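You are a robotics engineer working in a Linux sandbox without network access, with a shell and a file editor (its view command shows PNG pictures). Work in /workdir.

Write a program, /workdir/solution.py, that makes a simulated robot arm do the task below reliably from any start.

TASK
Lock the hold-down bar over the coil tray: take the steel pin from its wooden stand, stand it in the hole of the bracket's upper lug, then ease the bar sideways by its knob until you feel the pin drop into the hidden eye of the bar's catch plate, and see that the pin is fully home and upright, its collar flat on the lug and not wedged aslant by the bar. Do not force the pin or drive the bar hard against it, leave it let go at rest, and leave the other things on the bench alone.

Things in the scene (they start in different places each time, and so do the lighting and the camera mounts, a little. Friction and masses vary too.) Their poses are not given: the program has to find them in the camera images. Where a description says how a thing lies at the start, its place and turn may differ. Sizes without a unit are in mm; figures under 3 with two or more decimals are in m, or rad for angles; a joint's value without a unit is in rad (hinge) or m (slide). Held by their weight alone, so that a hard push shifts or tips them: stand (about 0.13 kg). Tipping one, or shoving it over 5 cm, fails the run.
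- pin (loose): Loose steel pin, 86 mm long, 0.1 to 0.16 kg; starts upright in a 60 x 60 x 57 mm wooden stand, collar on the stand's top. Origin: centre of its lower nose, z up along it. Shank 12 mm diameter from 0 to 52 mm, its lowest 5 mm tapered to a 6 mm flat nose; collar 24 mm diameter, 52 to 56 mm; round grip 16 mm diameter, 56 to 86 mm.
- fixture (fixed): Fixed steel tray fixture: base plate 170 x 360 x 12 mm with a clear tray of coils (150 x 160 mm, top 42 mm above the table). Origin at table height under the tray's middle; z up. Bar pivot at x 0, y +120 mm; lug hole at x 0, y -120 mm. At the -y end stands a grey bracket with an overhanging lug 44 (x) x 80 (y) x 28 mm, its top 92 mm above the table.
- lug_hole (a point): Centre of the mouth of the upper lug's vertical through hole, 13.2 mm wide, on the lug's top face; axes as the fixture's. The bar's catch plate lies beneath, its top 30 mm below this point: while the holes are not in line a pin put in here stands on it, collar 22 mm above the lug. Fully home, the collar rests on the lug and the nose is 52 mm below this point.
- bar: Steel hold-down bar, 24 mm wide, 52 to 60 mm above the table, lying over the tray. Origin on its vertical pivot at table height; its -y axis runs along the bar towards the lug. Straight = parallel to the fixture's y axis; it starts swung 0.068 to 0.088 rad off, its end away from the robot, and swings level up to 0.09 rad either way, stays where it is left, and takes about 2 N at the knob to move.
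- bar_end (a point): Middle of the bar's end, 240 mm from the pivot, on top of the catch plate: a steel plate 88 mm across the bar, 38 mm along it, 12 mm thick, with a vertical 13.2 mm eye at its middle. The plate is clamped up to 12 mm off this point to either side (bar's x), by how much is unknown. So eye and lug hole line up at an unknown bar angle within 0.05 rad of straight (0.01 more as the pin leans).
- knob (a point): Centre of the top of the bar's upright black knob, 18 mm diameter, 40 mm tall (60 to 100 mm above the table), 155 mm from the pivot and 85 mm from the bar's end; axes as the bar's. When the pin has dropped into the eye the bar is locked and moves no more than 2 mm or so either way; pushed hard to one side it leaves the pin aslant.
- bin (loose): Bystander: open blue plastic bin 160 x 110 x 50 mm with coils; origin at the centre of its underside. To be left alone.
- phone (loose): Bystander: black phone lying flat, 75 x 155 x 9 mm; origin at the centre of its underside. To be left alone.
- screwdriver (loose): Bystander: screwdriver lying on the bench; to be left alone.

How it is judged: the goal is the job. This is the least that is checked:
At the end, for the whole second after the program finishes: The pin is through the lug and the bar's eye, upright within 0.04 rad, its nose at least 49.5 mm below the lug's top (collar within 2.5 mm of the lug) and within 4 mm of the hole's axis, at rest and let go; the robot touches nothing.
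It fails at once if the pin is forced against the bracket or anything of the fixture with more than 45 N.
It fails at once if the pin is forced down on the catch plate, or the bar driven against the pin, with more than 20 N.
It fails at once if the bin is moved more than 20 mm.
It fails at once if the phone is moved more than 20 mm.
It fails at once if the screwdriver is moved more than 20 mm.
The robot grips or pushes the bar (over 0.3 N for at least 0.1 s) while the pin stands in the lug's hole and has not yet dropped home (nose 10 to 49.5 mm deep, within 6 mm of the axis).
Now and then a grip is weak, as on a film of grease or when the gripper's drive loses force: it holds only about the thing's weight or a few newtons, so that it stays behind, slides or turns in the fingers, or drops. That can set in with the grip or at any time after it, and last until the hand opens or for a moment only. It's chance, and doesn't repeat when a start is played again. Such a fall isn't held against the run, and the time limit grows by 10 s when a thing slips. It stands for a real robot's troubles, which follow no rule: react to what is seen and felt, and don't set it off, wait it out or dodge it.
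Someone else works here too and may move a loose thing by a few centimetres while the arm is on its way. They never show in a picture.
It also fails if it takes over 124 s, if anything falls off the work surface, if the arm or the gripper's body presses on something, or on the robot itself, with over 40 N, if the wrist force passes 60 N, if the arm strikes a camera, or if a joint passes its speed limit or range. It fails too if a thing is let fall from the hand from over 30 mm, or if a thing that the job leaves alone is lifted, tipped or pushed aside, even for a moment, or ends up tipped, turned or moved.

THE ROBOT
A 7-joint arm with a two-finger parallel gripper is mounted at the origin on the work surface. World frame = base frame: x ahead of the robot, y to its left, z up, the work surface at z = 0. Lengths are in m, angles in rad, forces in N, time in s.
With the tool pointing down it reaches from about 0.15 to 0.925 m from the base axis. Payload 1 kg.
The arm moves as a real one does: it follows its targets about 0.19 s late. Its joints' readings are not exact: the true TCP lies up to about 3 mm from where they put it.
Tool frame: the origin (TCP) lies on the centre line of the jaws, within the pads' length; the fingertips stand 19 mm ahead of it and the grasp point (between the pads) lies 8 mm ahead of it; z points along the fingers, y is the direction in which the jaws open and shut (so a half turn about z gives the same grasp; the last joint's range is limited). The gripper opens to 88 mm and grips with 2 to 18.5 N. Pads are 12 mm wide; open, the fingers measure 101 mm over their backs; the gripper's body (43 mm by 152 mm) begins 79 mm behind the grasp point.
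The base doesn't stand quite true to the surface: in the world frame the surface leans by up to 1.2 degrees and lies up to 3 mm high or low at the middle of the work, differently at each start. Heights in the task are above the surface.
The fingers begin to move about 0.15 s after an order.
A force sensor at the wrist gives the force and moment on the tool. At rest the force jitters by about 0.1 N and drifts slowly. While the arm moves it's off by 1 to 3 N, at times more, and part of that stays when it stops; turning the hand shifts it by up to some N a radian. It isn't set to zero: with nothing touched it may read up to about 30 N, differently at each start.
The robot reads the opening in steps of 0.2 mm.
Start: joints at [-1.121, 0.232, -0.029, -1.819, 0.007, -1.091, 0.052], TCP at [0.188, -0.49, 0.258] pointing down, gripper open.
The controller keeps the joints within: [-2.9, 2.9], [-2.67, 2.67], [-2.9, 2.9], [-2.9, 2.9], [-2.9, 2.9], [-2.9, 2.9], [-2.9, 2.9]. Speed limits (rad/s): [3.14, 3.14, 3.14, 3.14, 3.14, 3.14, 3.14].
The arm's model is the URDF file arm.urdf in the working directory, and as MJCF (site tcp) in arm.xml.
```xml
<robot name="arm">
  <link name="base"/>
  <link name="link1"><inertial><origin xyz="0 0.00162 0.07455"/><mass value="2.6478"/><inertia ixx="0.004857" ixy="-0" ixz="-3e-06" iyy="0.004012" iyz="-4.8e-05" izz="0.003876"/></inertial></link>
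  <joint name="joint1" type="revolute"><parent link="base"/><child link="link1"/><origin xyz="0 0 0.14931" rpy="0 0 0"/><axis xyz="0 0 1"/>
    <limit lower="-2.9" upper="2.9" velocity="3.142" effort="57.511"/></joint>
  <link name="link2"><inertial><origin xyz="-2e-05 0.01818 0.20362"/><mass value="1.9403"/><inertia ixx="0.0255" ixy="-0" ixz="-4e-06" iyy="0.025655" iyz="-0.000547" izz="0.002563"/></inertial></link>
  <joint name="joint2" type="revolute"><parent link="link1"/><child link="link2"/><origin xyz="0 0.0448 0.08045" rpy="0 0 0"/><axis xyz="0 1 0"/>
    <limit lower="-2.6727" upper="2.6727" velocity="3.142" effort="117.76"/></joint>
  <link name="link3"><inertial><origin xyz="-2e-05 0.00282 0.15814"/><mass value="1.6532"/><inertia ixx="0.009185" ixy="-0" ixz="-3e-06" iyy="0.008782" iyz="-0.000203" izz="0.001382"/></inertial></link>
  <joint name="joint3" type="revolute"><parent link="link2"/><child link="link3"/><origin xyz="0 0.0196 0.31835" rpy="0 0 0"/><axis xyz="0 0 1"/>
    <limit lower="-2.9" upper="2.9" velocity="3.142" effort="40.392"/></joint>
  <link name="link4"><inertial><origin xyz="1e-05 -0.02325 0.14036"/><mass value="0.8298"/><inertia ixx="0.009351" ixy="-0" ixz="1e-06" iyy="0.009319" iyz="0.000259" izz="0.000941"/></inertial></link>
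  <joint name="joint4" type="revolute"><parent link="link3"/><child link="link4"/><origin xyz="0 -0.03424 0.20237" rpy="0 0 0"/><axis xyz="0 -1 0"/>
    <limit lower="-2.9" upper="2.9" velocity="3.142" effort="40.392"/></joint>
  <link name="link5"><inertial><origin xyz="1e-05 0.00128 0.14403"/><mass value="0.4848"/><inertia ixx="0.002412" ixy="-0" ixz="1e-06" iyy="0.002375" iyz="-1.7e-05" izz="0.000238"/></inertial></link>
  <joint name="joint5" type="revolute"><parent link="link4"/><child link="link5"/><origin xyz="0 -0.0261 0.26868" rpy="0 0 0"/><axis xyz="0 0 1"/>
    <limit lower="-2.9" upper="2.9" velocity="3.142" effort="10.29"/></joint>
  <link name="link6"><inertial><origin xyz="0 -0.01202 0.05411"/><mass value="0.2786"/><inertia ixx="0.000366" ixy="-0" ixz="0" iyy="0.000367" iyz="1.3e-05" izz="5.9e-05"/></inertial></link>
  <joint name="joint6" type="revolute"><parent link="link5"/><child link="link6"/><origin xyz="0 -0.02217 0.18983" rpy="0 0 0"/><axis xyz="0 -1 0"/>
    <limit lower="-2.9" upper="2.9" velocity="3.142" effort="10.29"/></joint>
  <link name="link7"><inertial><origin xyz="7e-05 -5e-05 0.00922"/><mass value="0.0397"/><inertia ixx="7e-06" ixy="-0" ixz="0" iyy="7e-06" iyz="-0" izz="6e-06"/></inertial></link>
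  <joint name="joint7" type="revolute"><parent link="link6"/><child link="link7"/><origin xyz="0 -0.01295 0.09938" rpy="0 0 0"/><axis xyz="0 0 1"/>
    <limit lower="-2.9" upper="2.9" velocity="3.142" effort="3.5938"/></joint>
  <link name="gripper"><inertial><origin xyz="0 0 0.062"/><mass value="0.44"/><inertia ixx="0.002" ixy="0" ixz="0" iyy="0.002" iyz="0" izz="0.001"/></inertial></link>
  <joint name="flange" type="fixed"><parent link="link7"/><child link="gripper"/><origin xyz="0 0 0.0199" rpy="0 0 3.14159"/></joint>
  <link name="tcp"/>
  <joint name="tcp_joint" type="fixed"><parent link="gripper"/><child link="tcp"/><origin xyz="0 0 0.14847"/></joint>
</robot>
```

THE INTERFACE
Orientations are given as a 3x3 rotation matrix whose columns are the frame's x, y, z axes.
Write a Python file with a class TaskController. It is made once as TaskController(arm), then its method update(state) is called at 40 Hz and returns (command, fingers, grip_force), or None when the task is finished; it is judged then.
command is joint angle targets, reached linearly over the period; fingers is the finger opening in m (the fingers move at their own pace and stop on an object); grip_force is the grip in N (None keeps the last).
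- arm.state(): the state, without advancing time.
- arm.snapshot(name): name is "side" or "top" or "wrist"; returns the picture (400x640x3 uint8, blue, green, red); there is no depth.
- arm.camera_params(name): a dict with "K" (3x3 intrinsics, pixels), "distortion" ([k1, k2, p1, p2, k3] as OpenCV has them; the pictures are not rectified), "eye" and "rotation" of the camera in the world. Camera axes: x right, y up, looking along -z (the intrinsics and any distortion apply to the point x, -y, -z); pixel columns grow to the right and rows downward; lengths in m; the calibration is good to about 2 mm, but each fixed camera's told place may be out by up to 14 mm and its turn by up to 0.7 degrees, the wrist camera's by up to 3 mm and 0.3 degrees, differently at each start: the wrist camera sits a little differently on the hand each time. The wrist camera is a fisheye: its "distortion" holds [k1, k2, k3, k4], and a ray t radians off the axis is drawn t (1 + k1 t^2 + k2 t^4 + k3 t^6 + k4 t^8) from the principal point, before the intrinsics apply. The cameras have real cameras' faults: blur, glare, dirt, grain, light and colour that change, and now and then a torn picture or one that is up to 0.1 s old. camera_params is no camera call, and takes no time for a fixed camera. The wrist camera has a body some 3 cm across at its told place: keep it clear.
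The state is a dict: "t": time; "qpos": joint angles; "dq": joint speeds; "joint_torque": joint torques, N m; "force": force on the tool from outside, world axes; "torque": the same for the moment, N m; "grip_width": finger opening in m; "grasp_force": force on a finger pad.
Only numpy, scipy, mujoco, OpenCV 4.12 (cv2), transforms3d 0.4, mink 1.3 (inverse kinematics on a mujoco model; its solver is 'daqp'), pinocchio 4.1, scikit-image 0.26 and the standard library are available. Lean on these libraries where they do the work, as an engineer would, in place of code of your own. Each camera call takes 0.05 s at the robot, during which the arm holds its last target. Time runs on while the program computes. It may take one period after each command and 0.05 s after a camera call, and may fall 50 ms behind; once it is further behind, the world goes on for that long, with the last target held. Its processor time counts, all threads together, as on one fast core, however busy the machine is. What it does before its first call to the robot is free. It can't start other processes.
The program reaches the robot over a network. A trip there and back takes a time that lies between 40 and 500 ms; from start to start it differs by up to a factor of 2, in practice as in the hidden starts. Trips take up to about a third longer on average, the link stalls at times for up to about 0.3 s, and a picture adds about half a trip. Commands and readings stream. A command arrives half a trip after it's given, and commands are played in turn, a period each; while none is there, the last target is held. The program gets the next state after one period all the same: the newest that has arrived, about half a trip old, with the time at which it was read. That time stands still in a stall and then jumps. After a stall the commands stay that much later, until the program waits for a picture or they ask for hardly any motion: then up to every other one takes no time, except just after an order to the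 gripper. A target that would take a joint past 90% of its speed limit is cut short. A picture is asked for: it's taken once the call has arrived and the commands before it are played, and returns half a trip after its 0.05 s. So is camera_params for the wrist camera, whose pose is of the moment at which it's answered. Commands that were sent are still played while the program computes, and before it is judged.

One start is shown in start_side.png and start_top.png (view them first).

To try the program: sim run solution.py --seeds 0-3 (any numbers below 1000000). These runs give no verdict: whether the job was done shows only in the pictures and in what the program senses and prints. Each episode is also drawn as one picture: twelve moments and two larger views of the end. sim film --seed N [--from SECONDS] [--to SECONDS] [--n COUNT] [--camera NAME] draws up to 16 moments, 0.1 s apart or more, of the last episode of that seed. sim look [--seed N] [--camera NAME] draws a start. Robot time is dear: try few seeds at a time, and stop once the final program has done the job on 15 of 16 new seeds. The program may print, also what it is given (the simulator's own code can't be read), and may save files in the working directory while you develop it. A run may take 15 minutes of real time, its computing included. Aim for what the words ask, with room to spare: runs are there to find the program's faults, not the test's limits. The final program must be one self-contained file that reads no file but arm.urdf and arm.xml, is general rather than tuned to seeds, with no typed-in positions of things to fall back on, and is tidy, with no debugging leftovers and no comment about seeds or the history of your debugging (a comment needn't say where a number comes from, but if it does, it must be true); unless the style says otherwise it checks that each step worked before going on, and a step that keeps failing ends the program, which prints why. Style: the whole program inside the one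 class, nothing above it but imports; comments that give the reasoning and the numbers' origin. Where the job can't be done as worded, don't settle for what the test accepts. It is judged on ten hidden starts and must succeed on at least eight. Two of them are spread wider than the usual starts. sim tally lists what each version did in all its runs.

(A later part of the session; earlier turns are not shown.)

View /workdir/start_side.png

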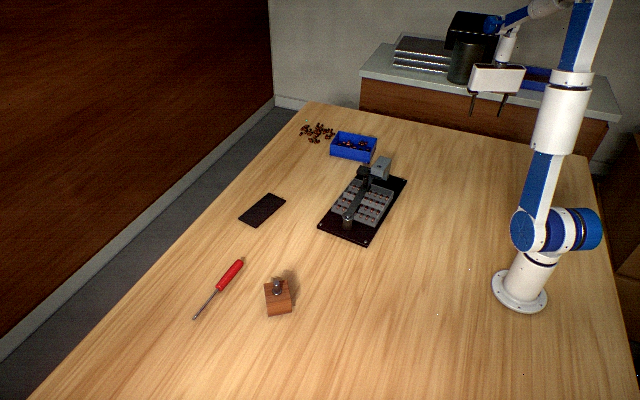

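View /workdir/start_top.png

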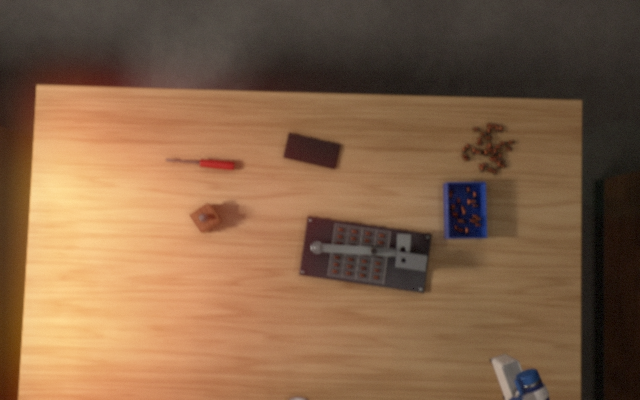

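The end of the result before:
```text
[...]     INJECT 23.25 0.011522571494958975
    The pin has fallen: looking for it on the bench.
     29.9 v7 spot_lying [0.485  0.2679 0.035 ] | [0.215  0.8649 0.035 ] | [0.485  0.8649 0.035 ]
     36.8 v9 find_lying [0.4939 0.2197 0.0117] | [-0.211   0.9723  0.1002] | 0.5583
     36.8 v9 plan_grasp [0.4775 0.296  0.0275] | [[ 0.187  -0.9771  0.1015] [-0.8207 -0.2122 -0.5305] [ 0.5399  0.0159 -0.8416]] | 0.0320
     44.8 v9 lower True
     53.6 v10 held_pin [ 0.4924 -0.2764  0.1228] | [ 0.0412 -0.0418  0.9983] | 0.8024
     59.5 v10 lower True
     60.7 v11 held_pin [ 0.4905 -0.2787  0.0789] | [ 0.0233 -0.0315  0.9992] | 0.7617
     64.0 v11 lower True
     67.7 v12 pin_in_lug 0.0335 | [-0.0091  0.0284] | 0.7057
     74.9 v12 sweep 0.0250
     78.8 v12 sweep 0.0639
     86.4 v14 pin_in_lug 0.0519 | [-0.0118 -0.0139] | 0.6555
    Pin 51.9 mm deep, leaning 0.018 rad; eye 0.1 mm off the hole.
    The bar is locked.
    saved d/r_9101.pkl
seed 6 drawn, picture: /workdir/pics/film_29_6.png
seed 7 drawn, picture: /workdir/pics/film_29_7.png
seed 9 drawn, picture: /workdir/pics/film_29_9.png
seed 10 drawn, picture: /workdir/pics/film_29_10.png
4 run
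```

```bash
cd /workdir; python t4.py 4
```

View /workdir/m.png

```text
d/r_80649.pkl
9 [-0.0043  0.0217  0.0444] [-0.2224 -0.9736  0.0521] 0.4513513405140691 1.0234735012054443
d/r_86061.pkl
9 [ 0.021  -0.0535  0.0416] [-0.1101  0.9878  0.1104] 0.3247563214725179 0.9000062942504883
d/r_32551.pkl
9 [-0.0148  0.084   0.0481] [-0.224  -0.9742  0.0278] 0.2590010710202889 1.289741039276123
11 [-0.1048  0.3786  0.0198] [-0.4885 -0.8579 -0.1593] 0.18304338496611802 1.0277259349822998
13 [-0.3734 -0.4985  0.0305] [-0.4399  0.8458 -0.3018] 0.10257987132709082 1.2476918697357178
d/r_9101.pkl
9 [-0.0967  0.3685  0.007 ] [-0.211   0.9723  0.1002] 0.5582617969430346 1.237248420715332
```

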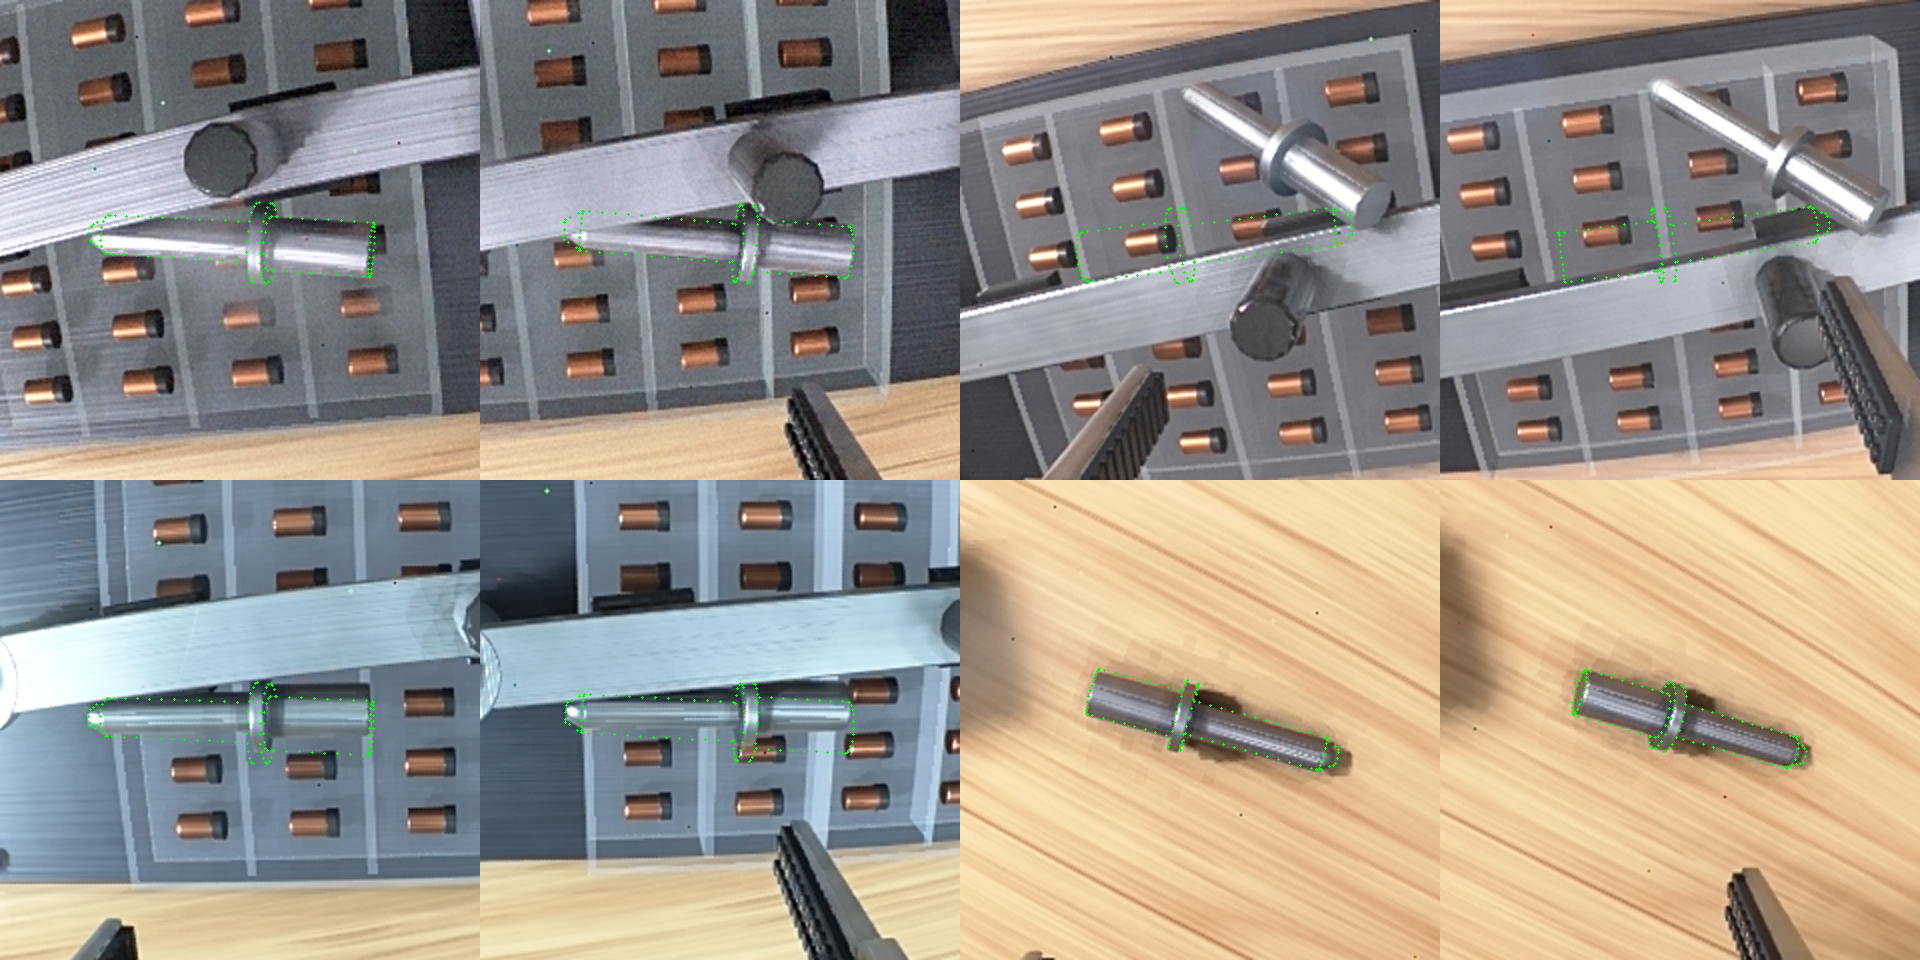

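```bash
cd /workdir; cp solution.py v3.py; cat > solution.py <<'E'
from collections import deque
from itertools import product

import cv2
import mink
import mujoco
import numpy as np
from scipy import ndimage
from scipy.spatial.transform import Rotation


class TaskController:
    """Locks the hold-down bar with the steel pin.

    The top camera tells roughly where things are, and edge models fitted to wrist pictures
    tell exactly. The job is the generator run(), which yields one command per period.
    A contact is answered some 0.7 s late (network plus servo lag), so every move that may
    touch something is slow. Units are m, rad, N and s. Sizes are those of the task's
    description unless a comment says otherwise.
    """

    DT = 0.025
    Z = np.array([0.0, 0.0, 1.0])
    HOLE = np.array([0.0, -0.120, 0.092])  # mouth of the lug's hole, in the fixture's frame
    PIVOT = np.array([0.0, 0.120, 0.0])
    KNOB_ARM, EYE_ARM = 0.155, 0.240  # distances from the pivot
    MID_GRIP = 0.071  # from the pin's nose to the middle of its grip
    GRIP_AT = MID_GRIP + 0.008  # from the nose to the TCP; the fingertips clear the collar by 4 mm
    CLEAR = 0.19  # TCP height at which the fingertips pass 23 mm over a pin on the catch plate
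    SEEN = 0.38  # edge support, between that of an empty lug (about 0.2) and of a pin (0.5 and up)

    def __init__(self, arm):
        cv2.setNumThreads(1)  # the time of all threads is charged
        self.arm = arm
        self.model = mujoco.MjModel.from_xml_path("arm.xml")
        self.model.jnt_range[:] *= 0.97  # stay off the joints' ends
        self.data = mujoco.MjData(self.model)
        self.ik = mink.Configuration(self.model)
        self.reach = mink.FrameTask("tcp", "site", position_cost=1.0, orientation_cost=0.3)
        # Joints 3 and 5 cost most, which keeps the elbow up.
        self.posture = mink.PostureTask(self.model, cost=[0.01, 0.005, 0.03, 0.005, 0.02, 0.005, 0.005])
        self.opening, self.squeeze = 0.088, 15.0
        self.forces = deque(maxlen=10)
        self.lean = np.eye(3)  # the bench's tilt, until the survey has measured it
        self.last_held = None  # where the hand was when it last held something
        self.build_outlines()
        self.script = self.run()

    def update(self, state):
        self.state = state
        self.forces.append(np.array(state["force"]))
        if self.holding():
            self.last_held = self.hand()
        try:
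            return next(self.script, None)
        except RuntimeError as reason:
            print(f"Stopped at {state['t']:.1f} s: {reason}.")
            return None

    # ------------------------------------------------------------------ the job

    def run(self):
        self.ik.update(self.state["qpos"])
        self.parked = self.p, self.R = self.fk(self.state["qpos"])
        # The wrist camera's place on the hand is asked for once, as asking costs a round trip.
        self.lens = self.arm.camera_params("wrist")
        p, R = self.fk(self.arm.state()["qpos"])
        self.eye, self.gaze = R.T @ (self.lens["eye"] - p), R.T @ self.lens["rotation"]

        for _ in range(3):
            if (yield from self.survey()):
                break
            yield from self.move(*self.parked)
        else:
            raise RuntimeError("the fixture and the stand were not found")

        for _ in range(4):
            self.opening = 0.088
            if (yield from self.take_pin()) and (yield from self.stand_pin()):
                break
            yield from self.let_go()
            yield from self.swing(self.p, self.down(self.yaw))
        else:
            raise RuntimeError("the pin could not be brought into the lug's hole")

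        for _ in range(3):
            yield from self.ease_bar()
            if (yield from self.pin_is_home()):
                print("The bar is locked.")
                return
            if self.state["t"] > 103:  # another round might not fit into the 124 s
                break
        raise RuntimeError("the pin was not seen home and upright")

    def survey(self):
        """Measures the fixture's pose, the bench's tilt and the wrist camera's true mounting."""
        self.top = dict(self.arm.camera_params("top"), image=self.arm.snapshot("top"))
        rough, yaw = self.spot_fixture(self.top, self.top["eye"], 0.65, np.arange(-np.pi / 2, np.pi / 2, 0.08))
        R = self.down(yaw)
        yield from self.move(rough + 0.23 * self.Z + 0.01 * R[:, 0], R)  # the whole plate is in view
        views = [(yield from self.look())]
        centre, yaw = self.spot_fixture(views[0], rough, 0.27, yaw + np.arange(-0.1, 0.11, 0.02))
        # The plate looks the same from either end, so the full model is tried both ways round,
        # with the bar in the middle of its starting range.
        guesses = ([*(centre + self.rz(a) @ [0, 0.02, 0]), 0, 0, a, 0.078] + [0] * 7 for a in (yaw, yaw + np.pi))
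        x, score = max((self.fit_fixture(views, g, 0.01, (10, 8, 5, 3)) for g in guesses), key=lambda f: f[1])
        if score < 0.35:
            return False
        # Turning and tipping the hand tells an error of the mounting from a shift of the fixture.
        aim = x[:3] + self.rz(x[5]) @ [0, -0.1, 0.06]
        for swing, tip in ((-1.0, 0.0), (1.3, 0.3)):
            R = self.down(np.arctan2(aim[1], aim[0]) + swing) @ self.turn([0, tip, 0])
            yield from self.move(aim - R @ [0.02, 0, 0.13], R)
            views.append((yield from self.look()))
        x, score = self.fit_fixture(views, x, 1.0, (20, 10, 5, 3, 2, 2))
        if score < 0.45:
            return False
        self.origin, self.lean = x[:3], self.turn([x[3], x[4], 0])
        self.yaw, self.bar_angle, self.catch_offset = x[5:8]
        self.axes, self.up = self.lean @ self.rz(self.yaw), self.lean[:, 2]
        self.eye, self.gaze = self.eye + x[8:11], self.gaze @ self.turn(x[11:])
        self.top_error = (self.on_fixture(np.array([0, -0.02, 0])) - rough) * [1, 1, 0]
        spots = [spot + self.top_error for spot in self.spot_stands(self.top, self.top["eye"], 0.75)]
        self.stands = [spot for spot in spots if self.in_reach(spot)][:3]
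        return bool(self.stands)

    def take_pin(self):
        """Looks in the stand, unless the pin was lost away from it, and else on the bench."""
        if self.last_held is None or np.linalg.norm((self.last_held - self.stands[0])[:2]) < 0.02:
            for spot in self.stands:
                yield from self.move(self.on_table(spot, 0.2), self.down(self.yaw))
                for _ in range(2):
                    nose, score = self.fit_stand((yield from self.look()), spot)
                    if score > self.SEEN:
                        return (yield from self.take_from_stand(nose))
        if self.last_held is None:
            print("The pin is not where the top camera put it: surveying again.")
            yield from self.move(*self.parked)
            yield from self.survey()
            return False
        print("The pin has fallen: looking for it on the bench.")
        return (yield from self.take_lying())

    def take_from_stand(self, nose):
        # The stand may be moved meanwhile, so it is measured again from just above the pin
        # and once more with the open fingers around it.
        R = self.down(self.yaw)
        for _ in range(4):
            yield from self.move(nose + 0.125 * self.up, R)
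            seen, score = self.fit_stand((yield from self.look()), nose)
            if score < self.SEEN:
                continue
            moved, nose = np.linalg.norm(seen - nose) > 0.008, seen
            if moved:
                continue
            yield from self.move(nose + self.GRIP_AT * self.up, R)
            seen, score = self.fit_stand((yield from self.look()), nose)
            if score > self.SEEN and np.linalg.norm(seen - nose) < 0.004:
                break
        else:
            return False
        self.stands = [nose]
        yield from self.close_on_pin(nose, self.up)
        # The grip is checked 33 mm up: the pin can still be put straight back, and fingers that
        # have left it behind shut above its top rather than on it.
        yield from self.move(self.p + 0.033 * self.up, R, 0.05)
        lifted, _, score = self.held_pin((yield from self.look()), nose + 0.052 * self.up)
        yield from self.hold(self.DT)  # for a fresh reading of the gripper
        risen = (lifted - nose) @ self.up
        slid = score > self.SEEN and risen < 0.024
        if slid or not self.holding() or self.state["grasp_force"] < 0.6 * self.squeeze:
            print("The grip on the pin is weak: gripping it again.")
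            if self.holding():
                yield from self.move(self.p - np.clip(risen - 0.005, 0, 0.028) * self.up, R, 0.03)
            return False
        yield from self.move(self.p + 0.085 * self.up, R, 0.1)
        return True

    def take_lying(self):
        """Picks up a fallen pin with the hand aslant, so that tipping the hand back rights it."""
        yield from self.move(*self.parked, 0.35)  # the arm as in the first top picture
        yield from self.hold(0.3)
        for spot in self.spot_lying(self.top, dict(self.top, image=self.arm.snapshot("top"))):
            R, views = self.down(np.arctan2(spot[1], spot[0])), []
            for offset in ([-0.03, 0.035, 0], [0.0, -0.05, 0]):  # a stereo pair
                yield from self.move(self.on_table(spot, 0.175) + R @ offset, R)
                views.append((yield from self.look()))
            nose, axis, likeness = self.find_lying(views, spot)
            if likeness > 0.35:  # a pin gives about 0.45 or more, the tray's clutter up to 0.33
                break
        else:
            return False
        goal, R, self.opening = self.plan_grasp(nose, axis)
        yield from self.swing(self.on_table(goal, 0.16), R)
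        yield from self.move(goal + 0.014 * self.up, R, 0.07)
        yield from self.lower(0.014, 0.005, 4.0)
        yield from self.close_on_pin(nose, axis)
        yield from self.move(self.on_table(self.p, 0.22), R, 0.1)
        yield from self.swing(self.p, self.down(np.arctan2(self.p[1], self.p[0])))
        return self.holding()

    def close_on_pin(self, nose, axis):
        """Grips, noting the middle of the pin's grip and its axis in the tool's frame."""
        yield from self.settle()
        p, R = self.fk(self.state["qpos"])
        self.grasped = (nose + self.MID_GRIP * axis - p) @ R * [1, 0, 1], axis @ R  # the jaws centre it in y
        yield from self.fingers(0.0, 17.0)

    def stand_pin(self):
        """Carries the pin to the lug and leaves it standing on the catch plate."""
        mouth = self.on_fixture(self.HOLE)
        nose, axis = self.grasped[0] - self.MID_GRIP * self.grasped[1], self.grasped[1]
        # 32 mm above the lug is more than the 26 mm that the pin can slide in the fingers.
        p, R = self.pin_pose(nose, axis, mouth + 0.032 * self.up)
        yield from self.move(p, R, via=self.round_tray(p))
        # The tapered nose finds the hole from 3.6 mm off, so later tries are aimed 3 mm aside.
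        for nudge in ((0, 0), (0, 0), (0.003, 0), (-0.003, 0), (0, 0.003), (0, -0.003)):
            view = yield from self.look_at_lug()
            if not self.holding():
                break
            # Pin and hole are measured in the same picture, so most of the camera's error cancels.
            mouth = view["mouth"]
            seen, along, score = self.held_pin(view, mouth)
            if score > self.SEEN:
                nose, axis = (seen - view["p"]) @ view["R"], along @ view["R"]
            yield from self.move(*self.pin_pose(nose, axis, mouth + self.axes @ [*nudge, 0.004]))
            self.squeeze = 11.0  # with a friction near 1, a blocked pin slides at half the 45 N allowed
            yield from self.lower(0.018, 0.005, 4.0)
            view = yield from self.look()
            if not self.holding():
                break
            seen, _, score = self.held_pin(view, mouth)
            depth = (mouth - (seen if score > self.SEEN else view["p"] + view["R"] @ nose)) @ self.up
            if depth > 0.009:  # the taper is through
                self.squeeze = 4.0  # likewise for the 20 N allowed on the catch plate, 30 mm down
                yield from self.lower(0.03 - depth, 0.006, 3.0)
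                break
            print("The pin did not enter the hole: aiming it again.")
            yield from self.move(self.p + (depth + 0.02) * self.up, self.R, 0.03)
        else:
            raise RuntimeError("the pin will not enter the lug's hole")
        if np.linalg.norm((self.last_held - self.p)[:2]) > 0.03:  # lost on the way
            return False
        yield from self.hold(0.3)
        yield from self.let_go()
        for pose in ((mouth + 0.1 * self.up, self.down(self.yaw)), self.knob_pose(self.bar_angle, self.CLEAR)):
            yield from self.move(*pose)
            if self.pin_in_lug([(yield from self.look_at_lug())])[2] > self.SEEN:
                return True
        return False

    def ease_bar(self):
        """Pushes the bar until the dropped pin stops it, then leaves it in the middle of its play.

        The jaws stand loosely around the knob: clamped to it, the stiff arm would also
        press it down or lift it.
        """
        self.opening, self.squeeze = 0.04, 12.0
        yield from self.move(*self.knob_pose(self.bar_angle, self.CLEAR))
        yield from self.move(*self.knob_pose(self.bar_angle), 0.08)
        self.opening = 0.022
        yield from self.settle()
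        zero, expected = self.force(10), -self.catch_offset / self.EYE_ARM
        sign, previous = np.copysign(1, expected - self.bar_angle), None
        for _ in range(3):
            stop = yield from self.sweep(zero, sign, expected)
            # Locked, the hand has 4 mm of slack in the jaws and about 2 mm of play: 0.04 rad.
            if stop is not None and previous is not None and abs(stop - previous) < 0.05:
                yield from self.move(*self.knob_pose((stop + previous) / 2), 0.012)
                yield from self.hold(0.4)
                yield from self.settle()
                yield from self.fingers(0.0, 6.0)  # the jaws draw the knob to their middle
                break
            sign, previous = -sign, stop
        else:
            print("The bar did not lock.")
            yield from self.move(*self.knob_pose(self.angle_at(self.hand())), 0.012)
        yield from self.let_go()

    def sweep(self, zero, sign, slow_from):
        """Moves the hand along the knob's arc; gives the angle at which it is stopped, if it is."""
        target = self.angle_at(self.p)
        trail = deque(maxlen=12)
        while sign * target < 0.115:  # the last angle that can lock (0.06), plus slack and lag
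            trail.append(self.angle_at(self.hand()))
            stalled = len(trail) == trail.maxlen and np.ptp(trail) * self.KNOB_ARM < 0.0003
            # The wrist tells which way the knob presses, but drifts. The pads do not drift; they
            # read half of a one-sided push. The free bar takes about 2 N.
            drag = -sign * (self.force() - zero) @ self.axes[:, 0]
            push = 2 * self.state["grasp_force"] if drag > 1.5 else 0.0
            if (push > 4.5 and stalled) or push > 7 or drag > 10:
                return trail[-1]
            speed = 0.002 if sign * (target - slow_from) > 0 else 0.005
            target += sign * speed * self.DT / self.KNOB_ARM
            yield from self.command(*self.knob_pose(target))
        return None

    def pin_is_home(self):
        """Checks the pin from straight above, for its lean, and from the side, for its depth."""
        views = [(yield from self.look_at_lug())]
        yield from self.move(views[0]["mouth"] + 0.09 * self.up, self.down(self.yaw))
        views.append((yield from self.look_at_lug()))
        depth, tilt, score = self.pin_in_lug(views)
        # Lug and eye each leave the shank 0.6 mm, so up to 1.2 mm off the bar cannot wedge it.
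        off = abs(self.EYE_ARM * self.bar_angle + self.catch_offset)
        print(f"Pin {1000 * depth:.1f} mm deep, leaning {tilt:.3f} rad; eye {1000 * off:.1f} mm off the hole.")
        return score > self.SEEN and depth > 0.05 and tilt < 0.03 and off < 0.0012

    # ------------------------------------------------------------------ poses and routes

    @staticmethod
    def rz(angle):
        c, s = np.cos(angle), np.sin(angle)
        return np.array([[c, -s, 0], [s, c, 0], [0, 0, 1.0]])

    @staticmethod
    def turn(rotvec):
        return cv2.Rodrigues(np.array(rotvec, float))[0]

    @staticmethod
    def lattice(xs, ys, zs):
        return np.stack(np.meshgrid(xs, ys, zs), -1).reshape(-1, 3)

    @staticmethod
    def in_reach(point):
        return 0.2 < np.hypot(*point[:2]) < 0.88

    def down(self, yaw):
        """The tool square to the bench, its camera towards the given heading."""
        return self.lean @ self.rz(yaw) @ np.diag([1.0, -1, -1])

    def on_fixture(self, points):
        return self.origin + points @ self.axes.T

    def on_table(self, point, height=0.0):
        return point + self.Z * (height - (point - self.origin) @ self.up) / self.up[2]

    def knob_pose(self, angle, height=0.1):
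        """The jaws across the bar, by default around the knob's top 19 mm, the camera over the lug."""
        knob = self.PIVOT + self.rz(angle) @ [0, -self.KNOB_ARM, height]
        return self.on_fixture(knob), self.down(self.yaw - np.pi / 2)

    def angle_at(self, point):
        x, y, _ = (point - self.origin) @ self.axes - self.PIVOT
        return np.arctan2(x, -y)

    def pin_pose(self, nose, axis, target):
        """The hand's pose that holds a pin (given in the tool's frame) upright with its nose at target."""
        R = self.down(self.yaw) @ self.turn([0, -np.arctan2(-axis[0], -axis[2]), 0])
        R = self.turn(np.cross(R @ axis, self.up)) @ R
        return target - R @ nose, R

    def round_tray(self, goal):
        """Waypoints 50 mm outside the base plate, so that the steel pin does not pass over the coils."""
        x, y, _ = (self.p - self.origin) @ self.axes
        if y < -0.09:
            return []
        side = np.sign(x if y < 0.17 else -self.origin @ self.axes[:, 0])  # given the choice, the robot's
        height = (goal - self.origin) @ self.up
        return self.on_fixture(np.array([[0.135 * side, min(y, 0.19), height], [0.135 * side, -0.14, height]]))

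    def relief(self, points):
        """Height of the fixture or the stand under each point, the taller parts drawn a little large."""
        local = (points - self.origin) @ self.axes
        x, y, _ = local.T
        across, along, _ = ((local - self.PIVOT) @ self.rz(self.bar_angle)).T
        solids = [
            (0.012, (abs(x) < 0.085) & (abs(y + 0.02) < 0.18)),  # base plate
            (0.042, (abs(x) < 0.075) & (abs(y) < 0.08)),  # tray
            (0.092, (abs(x) < 0.024) & (abs(y + 0.142) < 0.042)),  # lug
            (0.060, (abs(across) < 0.013) & (abs(along + 0.12) < 0.12)),  # bar
            (0.062, (abs(across - self.catch_offset) < 0.045) & (abs(along + self.EYE_ARM) < 0.02)),  # catch plate
            (0.070, np.hypot(across, along) < 0.02),  # pivot
            (0.100, np.hypot(across, along + self.KNOB_ARM) < 0.011),  # knob
            (0.057, np.linalg.norm((points - self.stands[0])[:, :2], axis=1) < 0.04)]
        return np.max([height * covered for height, covered in solids], axis=0)

    def plan_grasp(self, nose, axis):
        """The plainest grasp of a lying pin's grip that keeps the hand 2 mm off bench, fixture and stand."""
        def boxes(half, y0, y1, z0, z1):
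            ys = np.linspace(y0, y1, 2 + int((y1 - y0) / 0.01))
            return self.lattice([-half, 0, half], np.r_[-ys, ys], np.linspace(z0, z1, 6))

        yaw, pitch = np.arctan2(-axis[1], -axis[0]), np.arcsin(axis @ self.up)
        rolls, slants = (0, 0.3, -0.3, 0.6, -0.6), (0.9, 0.7, 1.1, 0.5, 1.25)  # about the pin; from its axis
        for roll, back, opening, slant in product(rolls, (0.010, 0.012, 0.014), (0.032, 0.023), slants):
            R = self.turn(roll * axis) @ self.down(yaw) @ self.turn([0, np.pi / 2 - pitch - slant, 0])
            p, y = nose + 0.073 * axis - back * R[:, 2], opening / 2
            fingers, body = boxes(0.006, y, y + 0.007, -0.04, 0.019), boxes(0.023, 0, 0.078, -0.13, -0.071)
            slides = boxes(0.015, y, y + 0.045, -0.071, -0.04)  # the fingers' carriages, an estimate
            hand = p + np.vstack([fingers, slides, body]) @ R.T
            if ((hand - self.origin) @ self.up - self.relief(hand)).min() > 0.002:
                return p, R, opening
        raise RuntimeError("the fallen pin lies where the fingers cannot get at it")

    # ------------------------------------------------------------------ motion and touch

    def fk(self, q):
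        self.data.qpos[:] = q
        mujoco.mj_kinematics(self.model, self.data)
        return self.data.site_xpos[0].copy(), self.data.site_xmat[0].reshape(3, 3).copy()

    def hand(self):
        return self.fk(self.state["qpos"])[0]

    def holding(self):
        return self.opening == 0 and 0.009 < self.state["grip_width"] < 0.026

    def force(self, samples=3):
        return np.mean(list(self.forces)[-samples:], axis=0)

    def command(self, p, R, relax=0.0):
        """One small step to a TCP pose; relax draws the elbow back towards upright."""
        self.p, self.R = np.array(p), R
        self.reach.set_target(mink.SE3.from_rotation_and_translation(mink.SO3.from_matrix(R), self.p))
        start = self.ik.q.copy()
        for keep in (1 - relax, 1, 1):
            self.posture.set_target(self.ik.q * [1, 1, keep, 1, keep, 1, 1])
            step = mink.solve_ik(self.ik, [self.reach, self.posture], 1.0, "daqp", damping=1e-6)
            self.ik.integrate_inplace(step, 1.0)
        if np.linalg.norm(self.fk(self.ik.q)[0] - self.p) > 0.005:
            raise RuntimeError("the hand cannot reach the pose it needs")
        periods = 1 + int(np.abs(self.ik.q - start).max() / (2.4 * self.DT))  # 2.4 of the 3.14 rad/s allowed
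        for q in np.linspace(start, self.ik.q, periods + 1)[1:]:
            yield q, self.opening, self.squeeze

    def hold(self, seconds):
        for _ in range(round(seconds / self.DT)):
            yield self.ik.q.copy(), self.opening, self.squeeze

    def move(self, p, R, speed=0.25, via=()):
        """A minimum-jerk move at no more than the given mean speed and a mean 1 rad/s."""
        corners, R0 = np.array([self.p, *via, p]), self.R
        marks = np.r_[0, np.linalg.norm(np.diff(corners, axis=0), axis=1).cumsum()]
        length, rotvec = marks[-1], Rotation.from_matrix(R @ R0.T).as_rotvec()
        periods = int(max(length / speed, np.linalg.norm(rotvec), 2.2 * np.sqrt(length), 0.2) / self.DT)
        u = np.arange(1, periods + 1) / periods
        shares = u ** 3 * (10 - 15 * u + 6 * u * u)
        path = np.array([np.interp(shares * length, marks, column) for column in corners.T]).T
        if len(via):  # round the corners off, leaving the ends where they are
            path += (ndimage.gaussian_filter1d(path, 5, axis=0, mode="nearest") - path) * np.sin(np.pi * u)[:, None]
        for point, s in zip(path, shares):
            yield from self.command(point, self.turn(s * rotvec) @ R0, 0.3 * length * s * (1 - s))

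    def swing(self, p, R):
        """A move whose turn goes the way round that the last joint's range allows."""
        def heading(frame, point):
            return (np.arctan2(frame[1, 0], frame[0, 0]) - np.arctan2(point[1], point[0]) + np.pi) % (2 * np.pi) - np.pi

        start, end = heading(self.R, self.p), heading(R, p)
        if abs(self.ik.q[6]) > 2:  # near half a turn, only the joint tells which way it is wound
            start = -np.sign(self.ik.q[6]) * abs(start)
        if abs(end - start) > 2:
            halfway = (self.p + p) / 2
            yield from self.move(halfway, self.down(np.arctan2(halfway[1], halfway[0]) + (start + end) / 2))
        yield from self.move(p, R)

    def settle(self):
        """Waits until the readings show the arm at rest, and then for a full set of force samples."""
        for _ in range(60):
            if np.abs(self.state["qpos"] - self.ik.q).max() < 0.003 and np.abs(self.state["dq"]).max() < 0.015:
                break
            yield from self.hold(self.DT)
        yield from self.hold(0.3)

    def lower(self, distance, speed, limit):
        """Goes down by distance, or until it meets more than limit newtons or loses what it holds."""
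        yield from self.settle()
        zero, start, loaded = self.force(10), self.p, self.opening == 0
        for drop in np.arange(0, distance, speed * self.DT):
            force = self.force() - zero
            if force @ self.up > limit or np.linalg.norm(force) > 12 or (loaded and not self.holding()):
                # The target has run on ahead of the hand; taking it back unloads the contact.
                yield from self.move(self.p + (self.hand() - self.p) @ self.up * self.up, self.R)
                return
            yield from self.command(start - drop * self.up, self.R)

    def fingers(self, opening, squeeze):
        self.opening, self.squeeze = opening, squeeze
        for _ in range(70):
            yield from self.hold(self.DT)
            gripping = self.holding() and self.state["grasp_force"] > 0.5 * squeeze
            if gripping or abs(self.state["grip_width"] - opening) < 0.002:
                break

    def let_go(self):
        yield from self.fingers(max(self.opening, 0.04), self.squeeze)
        yield from self.move(self.p + max(0.0, self.CLEAR - (self.p - self.origin) @ self.up) * self.up, self.R)

    # ------------------------------------------------------------------ pictures

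    def look(self):
        """A wrist picture with the camera's pose. Edges are sought in its logarithm, which evens out the light."""
        yield from self.hold(0.45)  # the arm lags by 0.19 s and a picture may be 0.1 s old
        image = self.arm.snapshot("wrist")
        self.state = self.arm.state()
        p, R = self.fk(self.state["qpos"])
        log = cv2.GaussianBlur(np.log(image.astype(np.float32) + 20), (0, 0), 0.8)
        return dict(self.lens, image=image, log=log, eye=p + R @ self.eye, rotation=R @ self.gaze,
                    p=p, R=R, width=self.state["grip_width"])

    def look_at_lug(self):
        """A picture with the hole's place as seen in it, or else as the survey measured it."""
        for _ in range(2):
            view = yield from self.look()
            mouth, angle, score = self.fit_bar(view)
            if score > 0.35:
                self.bar_angle = angle
                return dict(view, mouth=mouth)
        return dict(view, mouth=self.on_fixture(self.HOLE))

    @staticmethod
    def project(view, points):
        c = (points - view["eye"]) @ view["rotation"] * [1, -1, -1]
        r = np.hypot(c[..., 0], c[..., 1]) + 1e-12
        k, K = view["distortion"], view["K"]
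        if len(k) == 4:  # the fisheye
            t = np.arctan2(r, c[..., 2])
            gain = t * np.polyval([*k[::-1], 1], t * t) / r
        else:  # radial terms are enough for the top camera's rough fixes
            gain = np.polyval([k[4], k[1], k[0], 1], (r / c[..., 2]) ** 2) / c[..., 2]
        return c[..., :2] * gain[..., None] * [K[0, 0], K[1, 1]] + K[:2, 2]

    def plan_view(self, view, centre, height, half, step):
        """The picture's logarithm resampled on a level grid, and that grid's points."""
        a = np.arange(-half, half + step / 2, step)
        grid = self.lattice(centre[0] + a, centre[1] + a, [height]).reshape(len(a), len(a), 3)
        uv = self.project(view, grid).astype(np.float32)
        plan = cv2.remap(view["image"], uv, None, cv2.INTER_LINEAR, borderMode=cv2.BORDER_REPLICATE)
        return np.log(plan.astype(np.float32) + 10), grid

    @staticmethod
    def peaks(score, grid, apart):
        found = (score == ndimage.maximum_filter(score, apart)) & (score > 0)
        return list(grid[found][np.argsort(-score[found])])

    # ------------------------------------------------------------------ rough fixes

    def spot_fixture(self, view, centre, half, yaws):
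        """Middle and yaw of the 170 x 360 mm rectangle that is darker than the wood on all four sides."""
        step = 0.006
        plan, grid = self.plan_view(view, centre, 0.012, half, step)
        red = np.ascontiguousarray(plan[..., 2])
        X, Y = np.meshgrid(*[np.arange(-36, 37) * step] * 2)
        best = (-np.inf,)
        for yaw in yaws:
            x, y = X * np.cos(yaw) + Y * np.sin(yaw), Y * np.cos(yaw) - X * np.sin(yaw)
            sides = []
            for sign in (-1, 1):
                for out, along in ((sign * x - 0.085, abs(y) < 0.18), (sign * y - 0.18, abs(x) < 0.085)):
                    kernel = along * out * np.exp(-0.5 * (out / 0.008) ** 2)
                    kernel /= np.where(kernel > 0, kernel[kernel > 0].sum(), -kernel[kernel < 0].sum())
                    sides.append(cv2.filter2D(red, -1, kernel.astype(np.float32)))
            score = np.min(sides, 0) + np.mean(sides, 0)
            i = np.unravel_index(score.argmax(), score.shape)
            if score[i] > best[0]:
                best = (score[i], grid[i] * [1, 1, 0], yaw)
        return best[1:]

    def spot_stands(self, view, centre, half):
        """Places, likeliest first, where a grey dot lies in a wooden block darker than the bench around it."""
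        def mean(image, mask):
            return cv2.filter2D(image, -1, (mask / mask.sum()).astype(np.float32))

        step = 0.003
        plan, grid = self.plan_view(view, centre, 0.068, half, step)
        X, Y = np.meshgrid(*[np.arange(-22, 23) * step] * 2)
        r = np.hypot(X, Y)
        block, bench = (r > 0.016) & (r < 0.028), (r > 0.048) & (r < 0.066)
        sectors = [np.cos(np.arctan2(X, Y) - k * np.pi / 3) > 0.85 for k in range(6)]
        warm, green = plan[..., 2] - plan[..., 0], np.ascontiguousarray(plan[..., 1])
        around = np.median([mean(green, s & bench) for s in sectors], 0)  # the median ignores the shadow
        grey = np.min([mean(warm, s & block) for s in sectors], 0) - mean(warm, r < 0.008)
        dark = np.clip(around - mean(green, block), 0.03, 0.4)
        # These two rule out the coils in the blue bin and whatever lies off the bench.
        wooden = np.clip(1 + (mean(warm, block) - np.median(warm[green >= np.median(green)])) / 0.4, 0, 1)
        lit = np.clip(1.5 + (around - np.percentile(green, 75)) / 0.5, 0, 1)
        return self.peaks(grey * dark * wooden * lit, grid, 21)

    def spot_lying(self, before, after):
        """Places near where the pin was lost at which something small has changed between two pictures."""
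        plans, (grid, _) = zip(*(self.plan_view(v, self.last_held, 0.035, 0.5, 0.003) for v in (before, after)))
        grid = grid + self.top_error
        change = cv2.GaussianBlur(plans[1] - plans[0], (0, 0), 1.2)
        change = np.linalg.norm(change - cv2.GaussianBlur(change, (0, 0), 10), axis=2)  # broad changes are light
        change *= np.linalg.norm((grid - self.stands[0])[..., :2], axis=2) > 0.03  # the emptied stand
        near = np.exp(-(np.linalg.norm((grid - self.last_held)[..., :2], axis=2) / 0.45) ** 2)
        return [s for s in self.peaks(cv2.GaussianBlur(change, (0, 0), 7) * near, grid, 31) if self.in_reach(s)][:3]

    # ------------------------------------------------------------------ edge models
    # An outline is an array of samples, each a point and a second one just along the edge.

    @staticmethod
    def line(a, b, n):
        u = (np.arange(n)[:, None] + 0.5) / n + [0, 1e-3]
        return np.array(a) + u[..., None] * np.subtract(b, a)

    @staticmethod
    def ring(centre, radius, n):
        a = np.arange(n)[:, None] * 2 * np.pi / n + [0, 1e-3]
        return np.array(centre) + radius * np.stack([np.cos(a), np.sin(a), 0 * a], -1)

    def rectangle(self, centre, width, length, n):
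        corners = centre + np.array([[-1, -1, 0], [1, -1, 0], [1, 1, 0], [-1, 1, 0]]) * [width / 2, length / 2, 0]
        return np.vstack([self.line(corners[i - 1], corners[i], n) for i in range(4)])

    def build_outlines(self):
        # Measured in wrist pictures: the middles of the plate (y -20 mm) and of the lug (y -142 mm),
        # the pivot's cap, the four bolts, and the hole's apparent radius.
        self.fixture_edges = np.vstack(
            [self.rectangle([0, -0.02, 0.012], 0.17, 0.36, 20), self.ring([0, 0.12, 0.061], 0.018, 16),
             self.rectangle([0, -0.142, 0.092], 0.044, 0.08, 14), self.ring(self.HOLE, 0.0068, 20)]
            + [self.ring([x, y, 0.016], 0.005, 10) for x in (-0.075, 0.075) for y in (-0.19, 0.15)])
        self.bar_edges = np.vstack(
            [self.ring([0, -self.KNOB_ARM, 0.1], 0.009, 20)]
            + [self.line([x, -0.03, 0.06], [x, -0.21, 0.06], 18) for x in (-0.012, 0.012)])
        self.catch_edges = self.line([0.044, -0.259, 0.062], [0.044, -0.221, 0.062], 12)
        self.stand_edges = self.rectangle([0, 0, 0.052], 0.06, 0.06, 12)  # in the pin's frame

        # The pin's rims and flanks as seen from +x. In the pictures it looks 2% slimmer than its size.
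        rims = ((0.086, 0.008, 24), (0.056, 0.008, 16), (0.056, 0.012, 24), (0.052, 0.012, 24),
                (0.005, 0.006, 18), (0, 0.003, 8))
        rings = top, _, upper, lower, _, nose = [self.ring([0, 0, z], r, n) for z, r, n in rims]
        tapers = [self.line([0, s * 0.003, 0], [0, s * 0.006, 0.005], 2) for s in (-1, 1)]
        shanks = [self.line([0, s * 0.006, 0.005], [0, s * 0.006, 0.052], 12) for s in (-1, 1)]
        grips = [self.line([0, s * 0.008, 0.056], [0, s * 0.008, 0.086], 8) for s in (-1, 1)]
        slim = [0.98, 0.98, 1]
        self.pin_edges = np.vstack(rings + tapers + shanks + grips) * slim
        # Eight parts of four samples each, all of which show on a pin seen from the side.
        self.pin_parts = np.vstack(
            [top[[1, 3, -3, -1]], upper[[1, 4, -4, -1]], lower[[1, 4, -4, -1]],
             nose[[1, -1]], tapers[0][:1], tapers[1][:1]]
            + [shank[::3] for shank in shanks] + [grip[::2] for grip in grips]) * slim

    def fixture_outline(self, bar_angle, catch_offset):
        bar = np.vstack([self.bar_edges, self.catch_edges + [catch_offset, 0, 0]])
        return np.vstack([self.fixture_edges, bar @ self.rz(bar_angle).T + self.PIVOT])

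    def pin_outline(self, view, nose, axis, edges=None):
        y = np.cross(axis, view["eye"] - nose)
        y /= np.linalg.norm(y)
        return nose + (self.pin_edges if edges is None else edges) @ np.array([np.cross(y, axis), y, axis])

    def pin_visible(self, view, nose, axis, mouth=None):
        """Which samples are not hidden by the pin itself, by the fingers, or down the hole at mouth."""
        points = self.pin_outline(view, nose, axis)[:, 0]
        rays = view["eye"] - points
        rays /= np.linalg.norm(rays, axis=1, keepdims=True)
        path = points[:, None] + np.arange(0.001, 0.09, 0.0015)[:, None] * rays[:, None] - nose
        z = path @ axis
        radius = np.select([z < 0, z < 0.005, z < 0.052, z < 0.056, z < 0.086], [0, 0.003 + 0.6 * z, 0.006, 0.012, 0.008])
        blocked = np.linalg.norm(path - z[..., None] * axis, axis=2) < radius - 4e-4
        x, y, z = np.moveaxis((path + nose - view["p"]) @ view["R"], 2, 0)
        blocked |= (abs(x) < 0.007) & (abs(abs(y) - view["width"] / 2 - 0.003) < 0.004) & (z < 0.02)
        return ~blocked.any(1) & (mouth is None or (points - mouth) @ self.up > -0.002)

    # ------------------------------------------------------------------ matching edges

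    @staticmethod
    def match(view, uv, reach):
        """Seeks the best edge within reach pixels across each sample: offset, normal, strength, in frame."""
        p, t = uv[:, 0], uv[:, 1] - uv[:, 0]
        normal = t[:, ::-1] * [1, -1] / (np.linalg.norm(t, axis=1, keepdims=True) + 1e-12)
        s = np.arange(-reach - 1, reach + 1.1, 0.5)
        across = (p[:, None] + s[:, None] * normal[:, None]).astype(np.float32)
        profile = cv2.remap(view["log"], across, None, cv2.INTER_LINEAR, borderMode=cv2.BORDER_REPLICATE)
        slope, s = np.linalg.norm(profile[:, 2:] - profile[:, :-2], axis=2), s[1:-1]
        k = (slope * np.exp(-0.5 * (s / reach) ** 2))[:, 1:-1].argmax(1) + 1
        before, peak, after = (slope[np.arange(len(p)), k + i] for i in (-1, 0, 1))
        vertex = 0.5 * (before - after) / np.minimum(before - 2 * peak + after, -1e-6)  # of the parabola through them
        framed = ((p > 3) & (p < np.array(view["log"].shape[1::-1]) - 4)).all(1)
        return s[k] + 0.5 * np.clip(vertex, -1, 1), normal, np.clip(peak / 0.1, 0, 1), framed

    def support(self, view, uv, visible=True):
        """The share of an outline that lies within about a pixel of a clear edge."""
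        offset, _, strength, framed = self.match(view, uv, 4)
        used = framed & visible
        return (strength * np.exp(-0.5 * offset ** 2) * used).sum() / max(used.sum(), 20)

    def fit(self, views, outline, guess, spread, reaches, visible=lambda x, view: True, expected=None):
        """Fits the parameters x of outline(x, view) to the pictures; gives x and its support.

        Each round matches the edges afresh, within the next of reaches, and takes a Gauss-Newton
        step with Cauchy weights against clutter. spread is how far x is likely to be from expected.
        """
        x, spread = np.array(guess, float), np.array(spread)
        expected = x.copy() if expected is None else expected
        for reach in reaches:
            rows, offsets, weights = [], [], []
            for view in views:
                uv = outline(x, view)
                offset, normal, strength, framed = self.match(view, uv, reach)
                slopes = [((outline(x + 0.01 * d, view) - uv)[:, 0] * normal).sum(1) / 0.01 for d in np.diag(spread)]
                rows.append(np.transpose(slopes))
                offsets.append(offset)
                weights.append(strength * framed * visible(x, view))
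            J, offset, weight = np.vstack(rows), np.concatenate(offsets), np.concatenate(weights)
            step = np.zeros(len(x))
            for scale in np.geomspace(reach, max(reach / 6, 0.5), 6):
                JW = J * (weight / (scale ** 2 + (offset - (J * step).sum(1)) ** 2))[:, None]
                step = np.linalg.solve(np.einsum("ni,nj", JW, J) + np.eye(len(x)),
                                       np.einsum("ni,n", JW, offset) - (x - expected) / spread)
            x += step * spread
        return x, np.mean([self.support(view, outline(x, view), visible(x, view)) for view in views])

    @staticmethod
    def edge_field(view, blur):
        """Edge directions as vectors at twice their angle, so that either sense of contrast counts alike."""
        gx, gy = (cv2.Sobel(view["log"], -1, *order, scale=0.125) for order in ((1, 0), (0, 1)))
        field = np.dstack([(gx * gx - gy * gy).sum(2), 2 * (gx * gy).sum(2)])
        return cv2.GaussianBlur(field / ((gx * gx + gy * gy).sum(2)[..., None] + 0.05 ** 2), (0, 0), blur)

    def agreement(self, view, field, edges, shifts):
        """For each shift of an outline and each sample, how well the picture's edge runs along it."""
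        t = np.diff(self.project(view, edges + shifts.mean(0)), axis=1)[:, 0]
        twice = 2 * np.arctan2(t[:, 0], -t[:, 1])
        uv = self.project(view, edges[:, 0] + shifts[:, None]).astype(np.float32)
        sampled = cv2.remap(field, uv, None, cv2.INTER_LINEAR)
        return sampled[..., 0] * np.cos(twice) + sampled[..., 1] * np.sin(twice)

    def scan_pin(self, view, middle, axes, shifts, mouth, cost=0.0):
        """Starts for a fit, best first: for each axis, the best shift of the middle of the pin's grip."""
        field, found = self.edge_field(view, 1.3), []
        for axis in axes:
            nose = middle - self.MID_GRIP * axis
            edges = self.pin_outline(view, nose, axis)[self.pin_visible(view, nose, axis, mouth)]
            if len(edges) >= 20:
                score = self.agreement(view, field, edges, shifts).mean(1) - cost
                found.append((score.max(), middle + shifts[score.argmax()], axis))
        return [f[1:] for f in sorted(found, key=lambda f: -f[0])]

    # ------------------------------------------------------------------ measurements

    def fit_fixture(self, views, guess, mount_freedom, reaches):
        """x is: place (3), tilt (2), yaw, bar angle, catch plate's offset, camera's shift (3) and turn (3)."""
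        def outline(x, view):
            camera = dict(view, eye=view["eye"] + view["R"] @ x[8:11], rotation=view["rotation"] @ self.turn(x[11:]))
            axes = self.turn([x[3], x[4], 0]) @ self.rz(x[5])
            return self.project(camera, x[:3] + self.fixture_outline(x[6], x[7]) @ axes.T)

        def catch_support(offset):
            return sum(self.support(v, outline(np.r_[x[:7], offset, x[8:]], v)[-len(self.catch_edges):]) for v in views)

        spread = [0.02, 0.02, 0.005, 0.02, 0.02, 0.1, 0.02, 0.02, *np.repeat([0.0015, 0.003], 3) * mount_freedom]
        x, _ = self.fit(views, outline, guess, spread, reaches)
        x[7] = max(np.arange(-0.013, 0.0131, 0.0005), key=catch_support)  # it may be further off than the fit reaches
        return self.fit(views, outline, x, spread, (2,), expected=np.array(guess))

    def fit_bar(self, view):
        """The hole's mouth as this picture has it, the bar's angle, and the support."""
        def outline(x, view):
            edges = (self.fixture_outline(x[0], self.catch_offset) - self.HOLE) @ self.turn(x[4:]).T
            return self.project(view, self.on_fixture(edges + self.HOLE + x[1:4]))

        def bar_support(angle):
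            return self.support(view, outline(np.r_[angle, x[1:]], view)[len(self.fixture_edges):])

        spread = [0.02] + [0.0015] * 3 + [0.002] * 3
        x, _ = self.fit([view], outline, [self.bar_angle] + [0] * 6, spread, (10, 5, 3))
        x[0] = max(np.arange(-0.096, 0.097, 0.002), key=bar_support)
        x, score = self.fit([view], outline, x, spread, (3, 2), expected=[x[0]] + [0] * 6)
        return self.on_fixture(self.HOLE + x[1:4]), x[0], score

    def fit_pin(self, views, middle, frame, starts, spread, mouth=None):
        """Nose, axis and support of a pin expected with its grip at middle and its axis along frame's z."""
        def pose(x):
            axis = frame @ [x[3], x[4], 1] / np.sqrt(1 + x[3] ** 2 + x[4] ** 2)
            return middle + frame @ x[:3] - self.MID_GRIP * axis, axis

        def outline(x, view):
            return self.project(view, self.pin_outline(view, *pose(x)))

        def visible(x, view):
            return self.pin_visible(view, *pose(x), mouth)

        fits = [(np.zeros(5), 0.0)]
        for point, axis in starts:
            start = [*(point - middle) @ frame, *(axis @ frame)[:2] / (axis @ frame)[2]]
            fits.append(self.fit(views, outline, start, spread, (5, 3, 2), visible, expected=np.zeros(5)))
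        x, score = max(fits, key=lambda f: f[1])
        return *pose(x), score

    def fit_stand(self, view, near):
        """Nose and support of the pin in its stand. The stand's top steadies the fit, but only the pin is scored."""
        def outline(x, view):
            stand = x[:3] + [*x[4:], 0] + self.stand_edges @ (self.lean @ self.rz(x[3])).T
            return self.project(view, np.vstack([self.pin_outline(view, x[:3], self.up), stand]))

        spread = [0.002, 0.002, 0.002, 0.3, 0.0003, 0.0003]  # nose, the stand's yaw, the pin's play in it
        steps, best = np.arange(-0.012, 0.0121, 0.0008), (near, 0.0)
        for spot in [near] + self.spot_stands(view, near, 0.13)[:2]:
            rough, mouth = self.on_table(spot, 0.005 + self.MID_GRIP), self.on_table(spot, 0.057)
            for middle, _ in self.scan_pin(view, rough, [self.up], self.lattice(steps, steps, [0]), mouth):
                nose = middle - self.MID_GRIP * self.up
                pin = self.pin_visible(view, nose, self.up, mouth)
                visible = np.r_[pin, np.ones(len(self.stand_edges), bool)]
                x, _ = max((self.fit([view], outline, [*nose, yaw, 0, 0], spread, (8, 5, 3, 2), lambda *_: visible)
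                            for yaw in np.arange(7) * np.pi / 14), key=lambda f: f[1])
                best = max(best, (x[:3], self.support(view, outline(x, view)[:len(pin)], pin)), key=lambda f: f[1])
            if best[1] > 0.6:
                break
        return best

    def held_pin(self, view, mouth):
        """Nose, axis and support of the pin in the fingers, where it may have slid along or swung between the pads."""
        middle, axis = view["p"] + view["R"] @ self.grasped[0], view["R"] @ self.grasped[1]
        side = np.cross(view["R"][:, 1], axis)
        side /= np.linalg.norm(side)
        frame = np.c_[side, np.cross(axis, side), axis]
        shifts = self.lattice(np.arange(-0.004, 0.0041, 0.0007), [-0.0008, 0, 0.0008], np.arange(-0.026, 0.008, 0.001))
        axes = [frame @ [np.sin(a), 0, np.cos(a)] for a in np.arange(-0.6, 0.61, 0.025)]
        starts = self.scan_pin(view, middle, axes, shifts @ frame.T, mouth, cost=10 * abs(shifts[:, 0]))[:3]
        return self.fit_pin([view], middle, frame, starts + [(middle, axis)], [0.0005, 0.0005, 0.01, 0.1, 0.005], mouth)

    def pin_in_lug(self, views):
        """Depth, lean and support of the pin in the lug, each picture taken relative to the hole as seen in it."""
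        mouth = views[0]["mouth"]
        views = [dict(v, eye=v["eye"] + mouth - v["mouth"], p=v["p"] + mouth - v["mouth"]) for v in views]
        starts = [(mouth + (self.MID_GRIP - depth) * self.up, self.up) for depth in np.linspace(0.019, 0.052, 10)]
        spread = [0.0007, 0.0007, 0.02, 0.03, 0.03]
        nose, axis, score = self.fit_pin(views, mouth + 0.03 * self.up, self.axes, starts, spread, mouth)
        return (mouth - nose) @ self.up, np.linalg.norm(np.cross(axis, self.up)), score

    def likeness(self, views, fields, nose, axis, shifts):
        """How like a lying pin each shift looks: a geometric mean, so that every part has to be there."""
        edges = [self.agreement(view, field, self.pin_outline(view, nose, axis, self.pin_parts), shifts)
                 for view, field in zip(views, fields)]
        parts = np.mean(edges, axis=0).reshape(len(shifts), -1, 4).mean(2)
        return np.exp(np.log(np.maximum(parts + 0.15, 0.03)).mean(1)) - 0.15

    def find_lying(self, views, spot):
        """Nose, axis and likeness of a pin lying on the bench, the base plate or the tray near spot."""
        def best_of(fields, collar, yaw, pitch, shifts):
            axis = self.lean @ self.rz(yaw) @ [np.cos(pitch), 0, np.sin(pitch)]
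            score = self.likeness(views, fields, collar - 0.054 * axis, axis, shifts)
            return score.max(), collar + shifts[score.argmax()], yaw, axis

        def ranked(poses):
            return sorted(poses, key=lambda pose: -pose[0])

        soft, sharp = ([self.edge_field(view, blur) for view in views] for blur in (2.0, 0.8))
        steps, fine = np.arange(-0.054, 0.055, 0.003), np.arange(-0.003, 0.0031, 0.001)
        grid = self.lattice(steps, steps, [0])
        under = self.relief(spot + grid)
        # On collar and nose the pin slopes by about 0.1 rad, the collar's middle 12 mm up; on the tray it lies lower.
        rests = [grid[under == floor] + z * self.Z for floor, z in ((0.0, 0.012), (0.012, 0.024), (0.042, 0.049))]
        coarse = ranked(best_of(soft, self.on_table(spot), yaw, 0.1, shifts)
                        for shifts in rests if len(shifts) for yaw in np.arange(60) * np.pi / 30)
        nearby = self.lattice(fine, fine, 4 * fine[1:-1])
        _, collar, _, axis = ranked(best_of(sharp, collar, yaw + a, pitch, nearby) for _, collar, yaw, _ in coarse[:12]
                                    for a in (-0.04, 0, 0.04) for pitch in (-0.3, -0.1, 0.1, 0.3, 0.5))[0]
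        side = np.cross(self.up, axis) / np.linalg.norm(np.cross(self.up, axis))
        middle, frame = collar + (self.MID_GRIP - 0.054) * axis, np.c_[side, np.cross(axis, side), axis]
        nose, axis, _ = self.fit_pin(views, middle, frame, [(middle, axis)], [0.003, 0.003, 0.003, 0.1, 0.05])
        return nose, axis, self.likeness(views, sharp, nose, axis, np.zeros((1, 3)))[0]
E
python -m pyflakes solution.py 2>&1 | head; python t4.py 4; cat solution.py hook.py > dev.py; sim run dev.py --seeds 11-14
```

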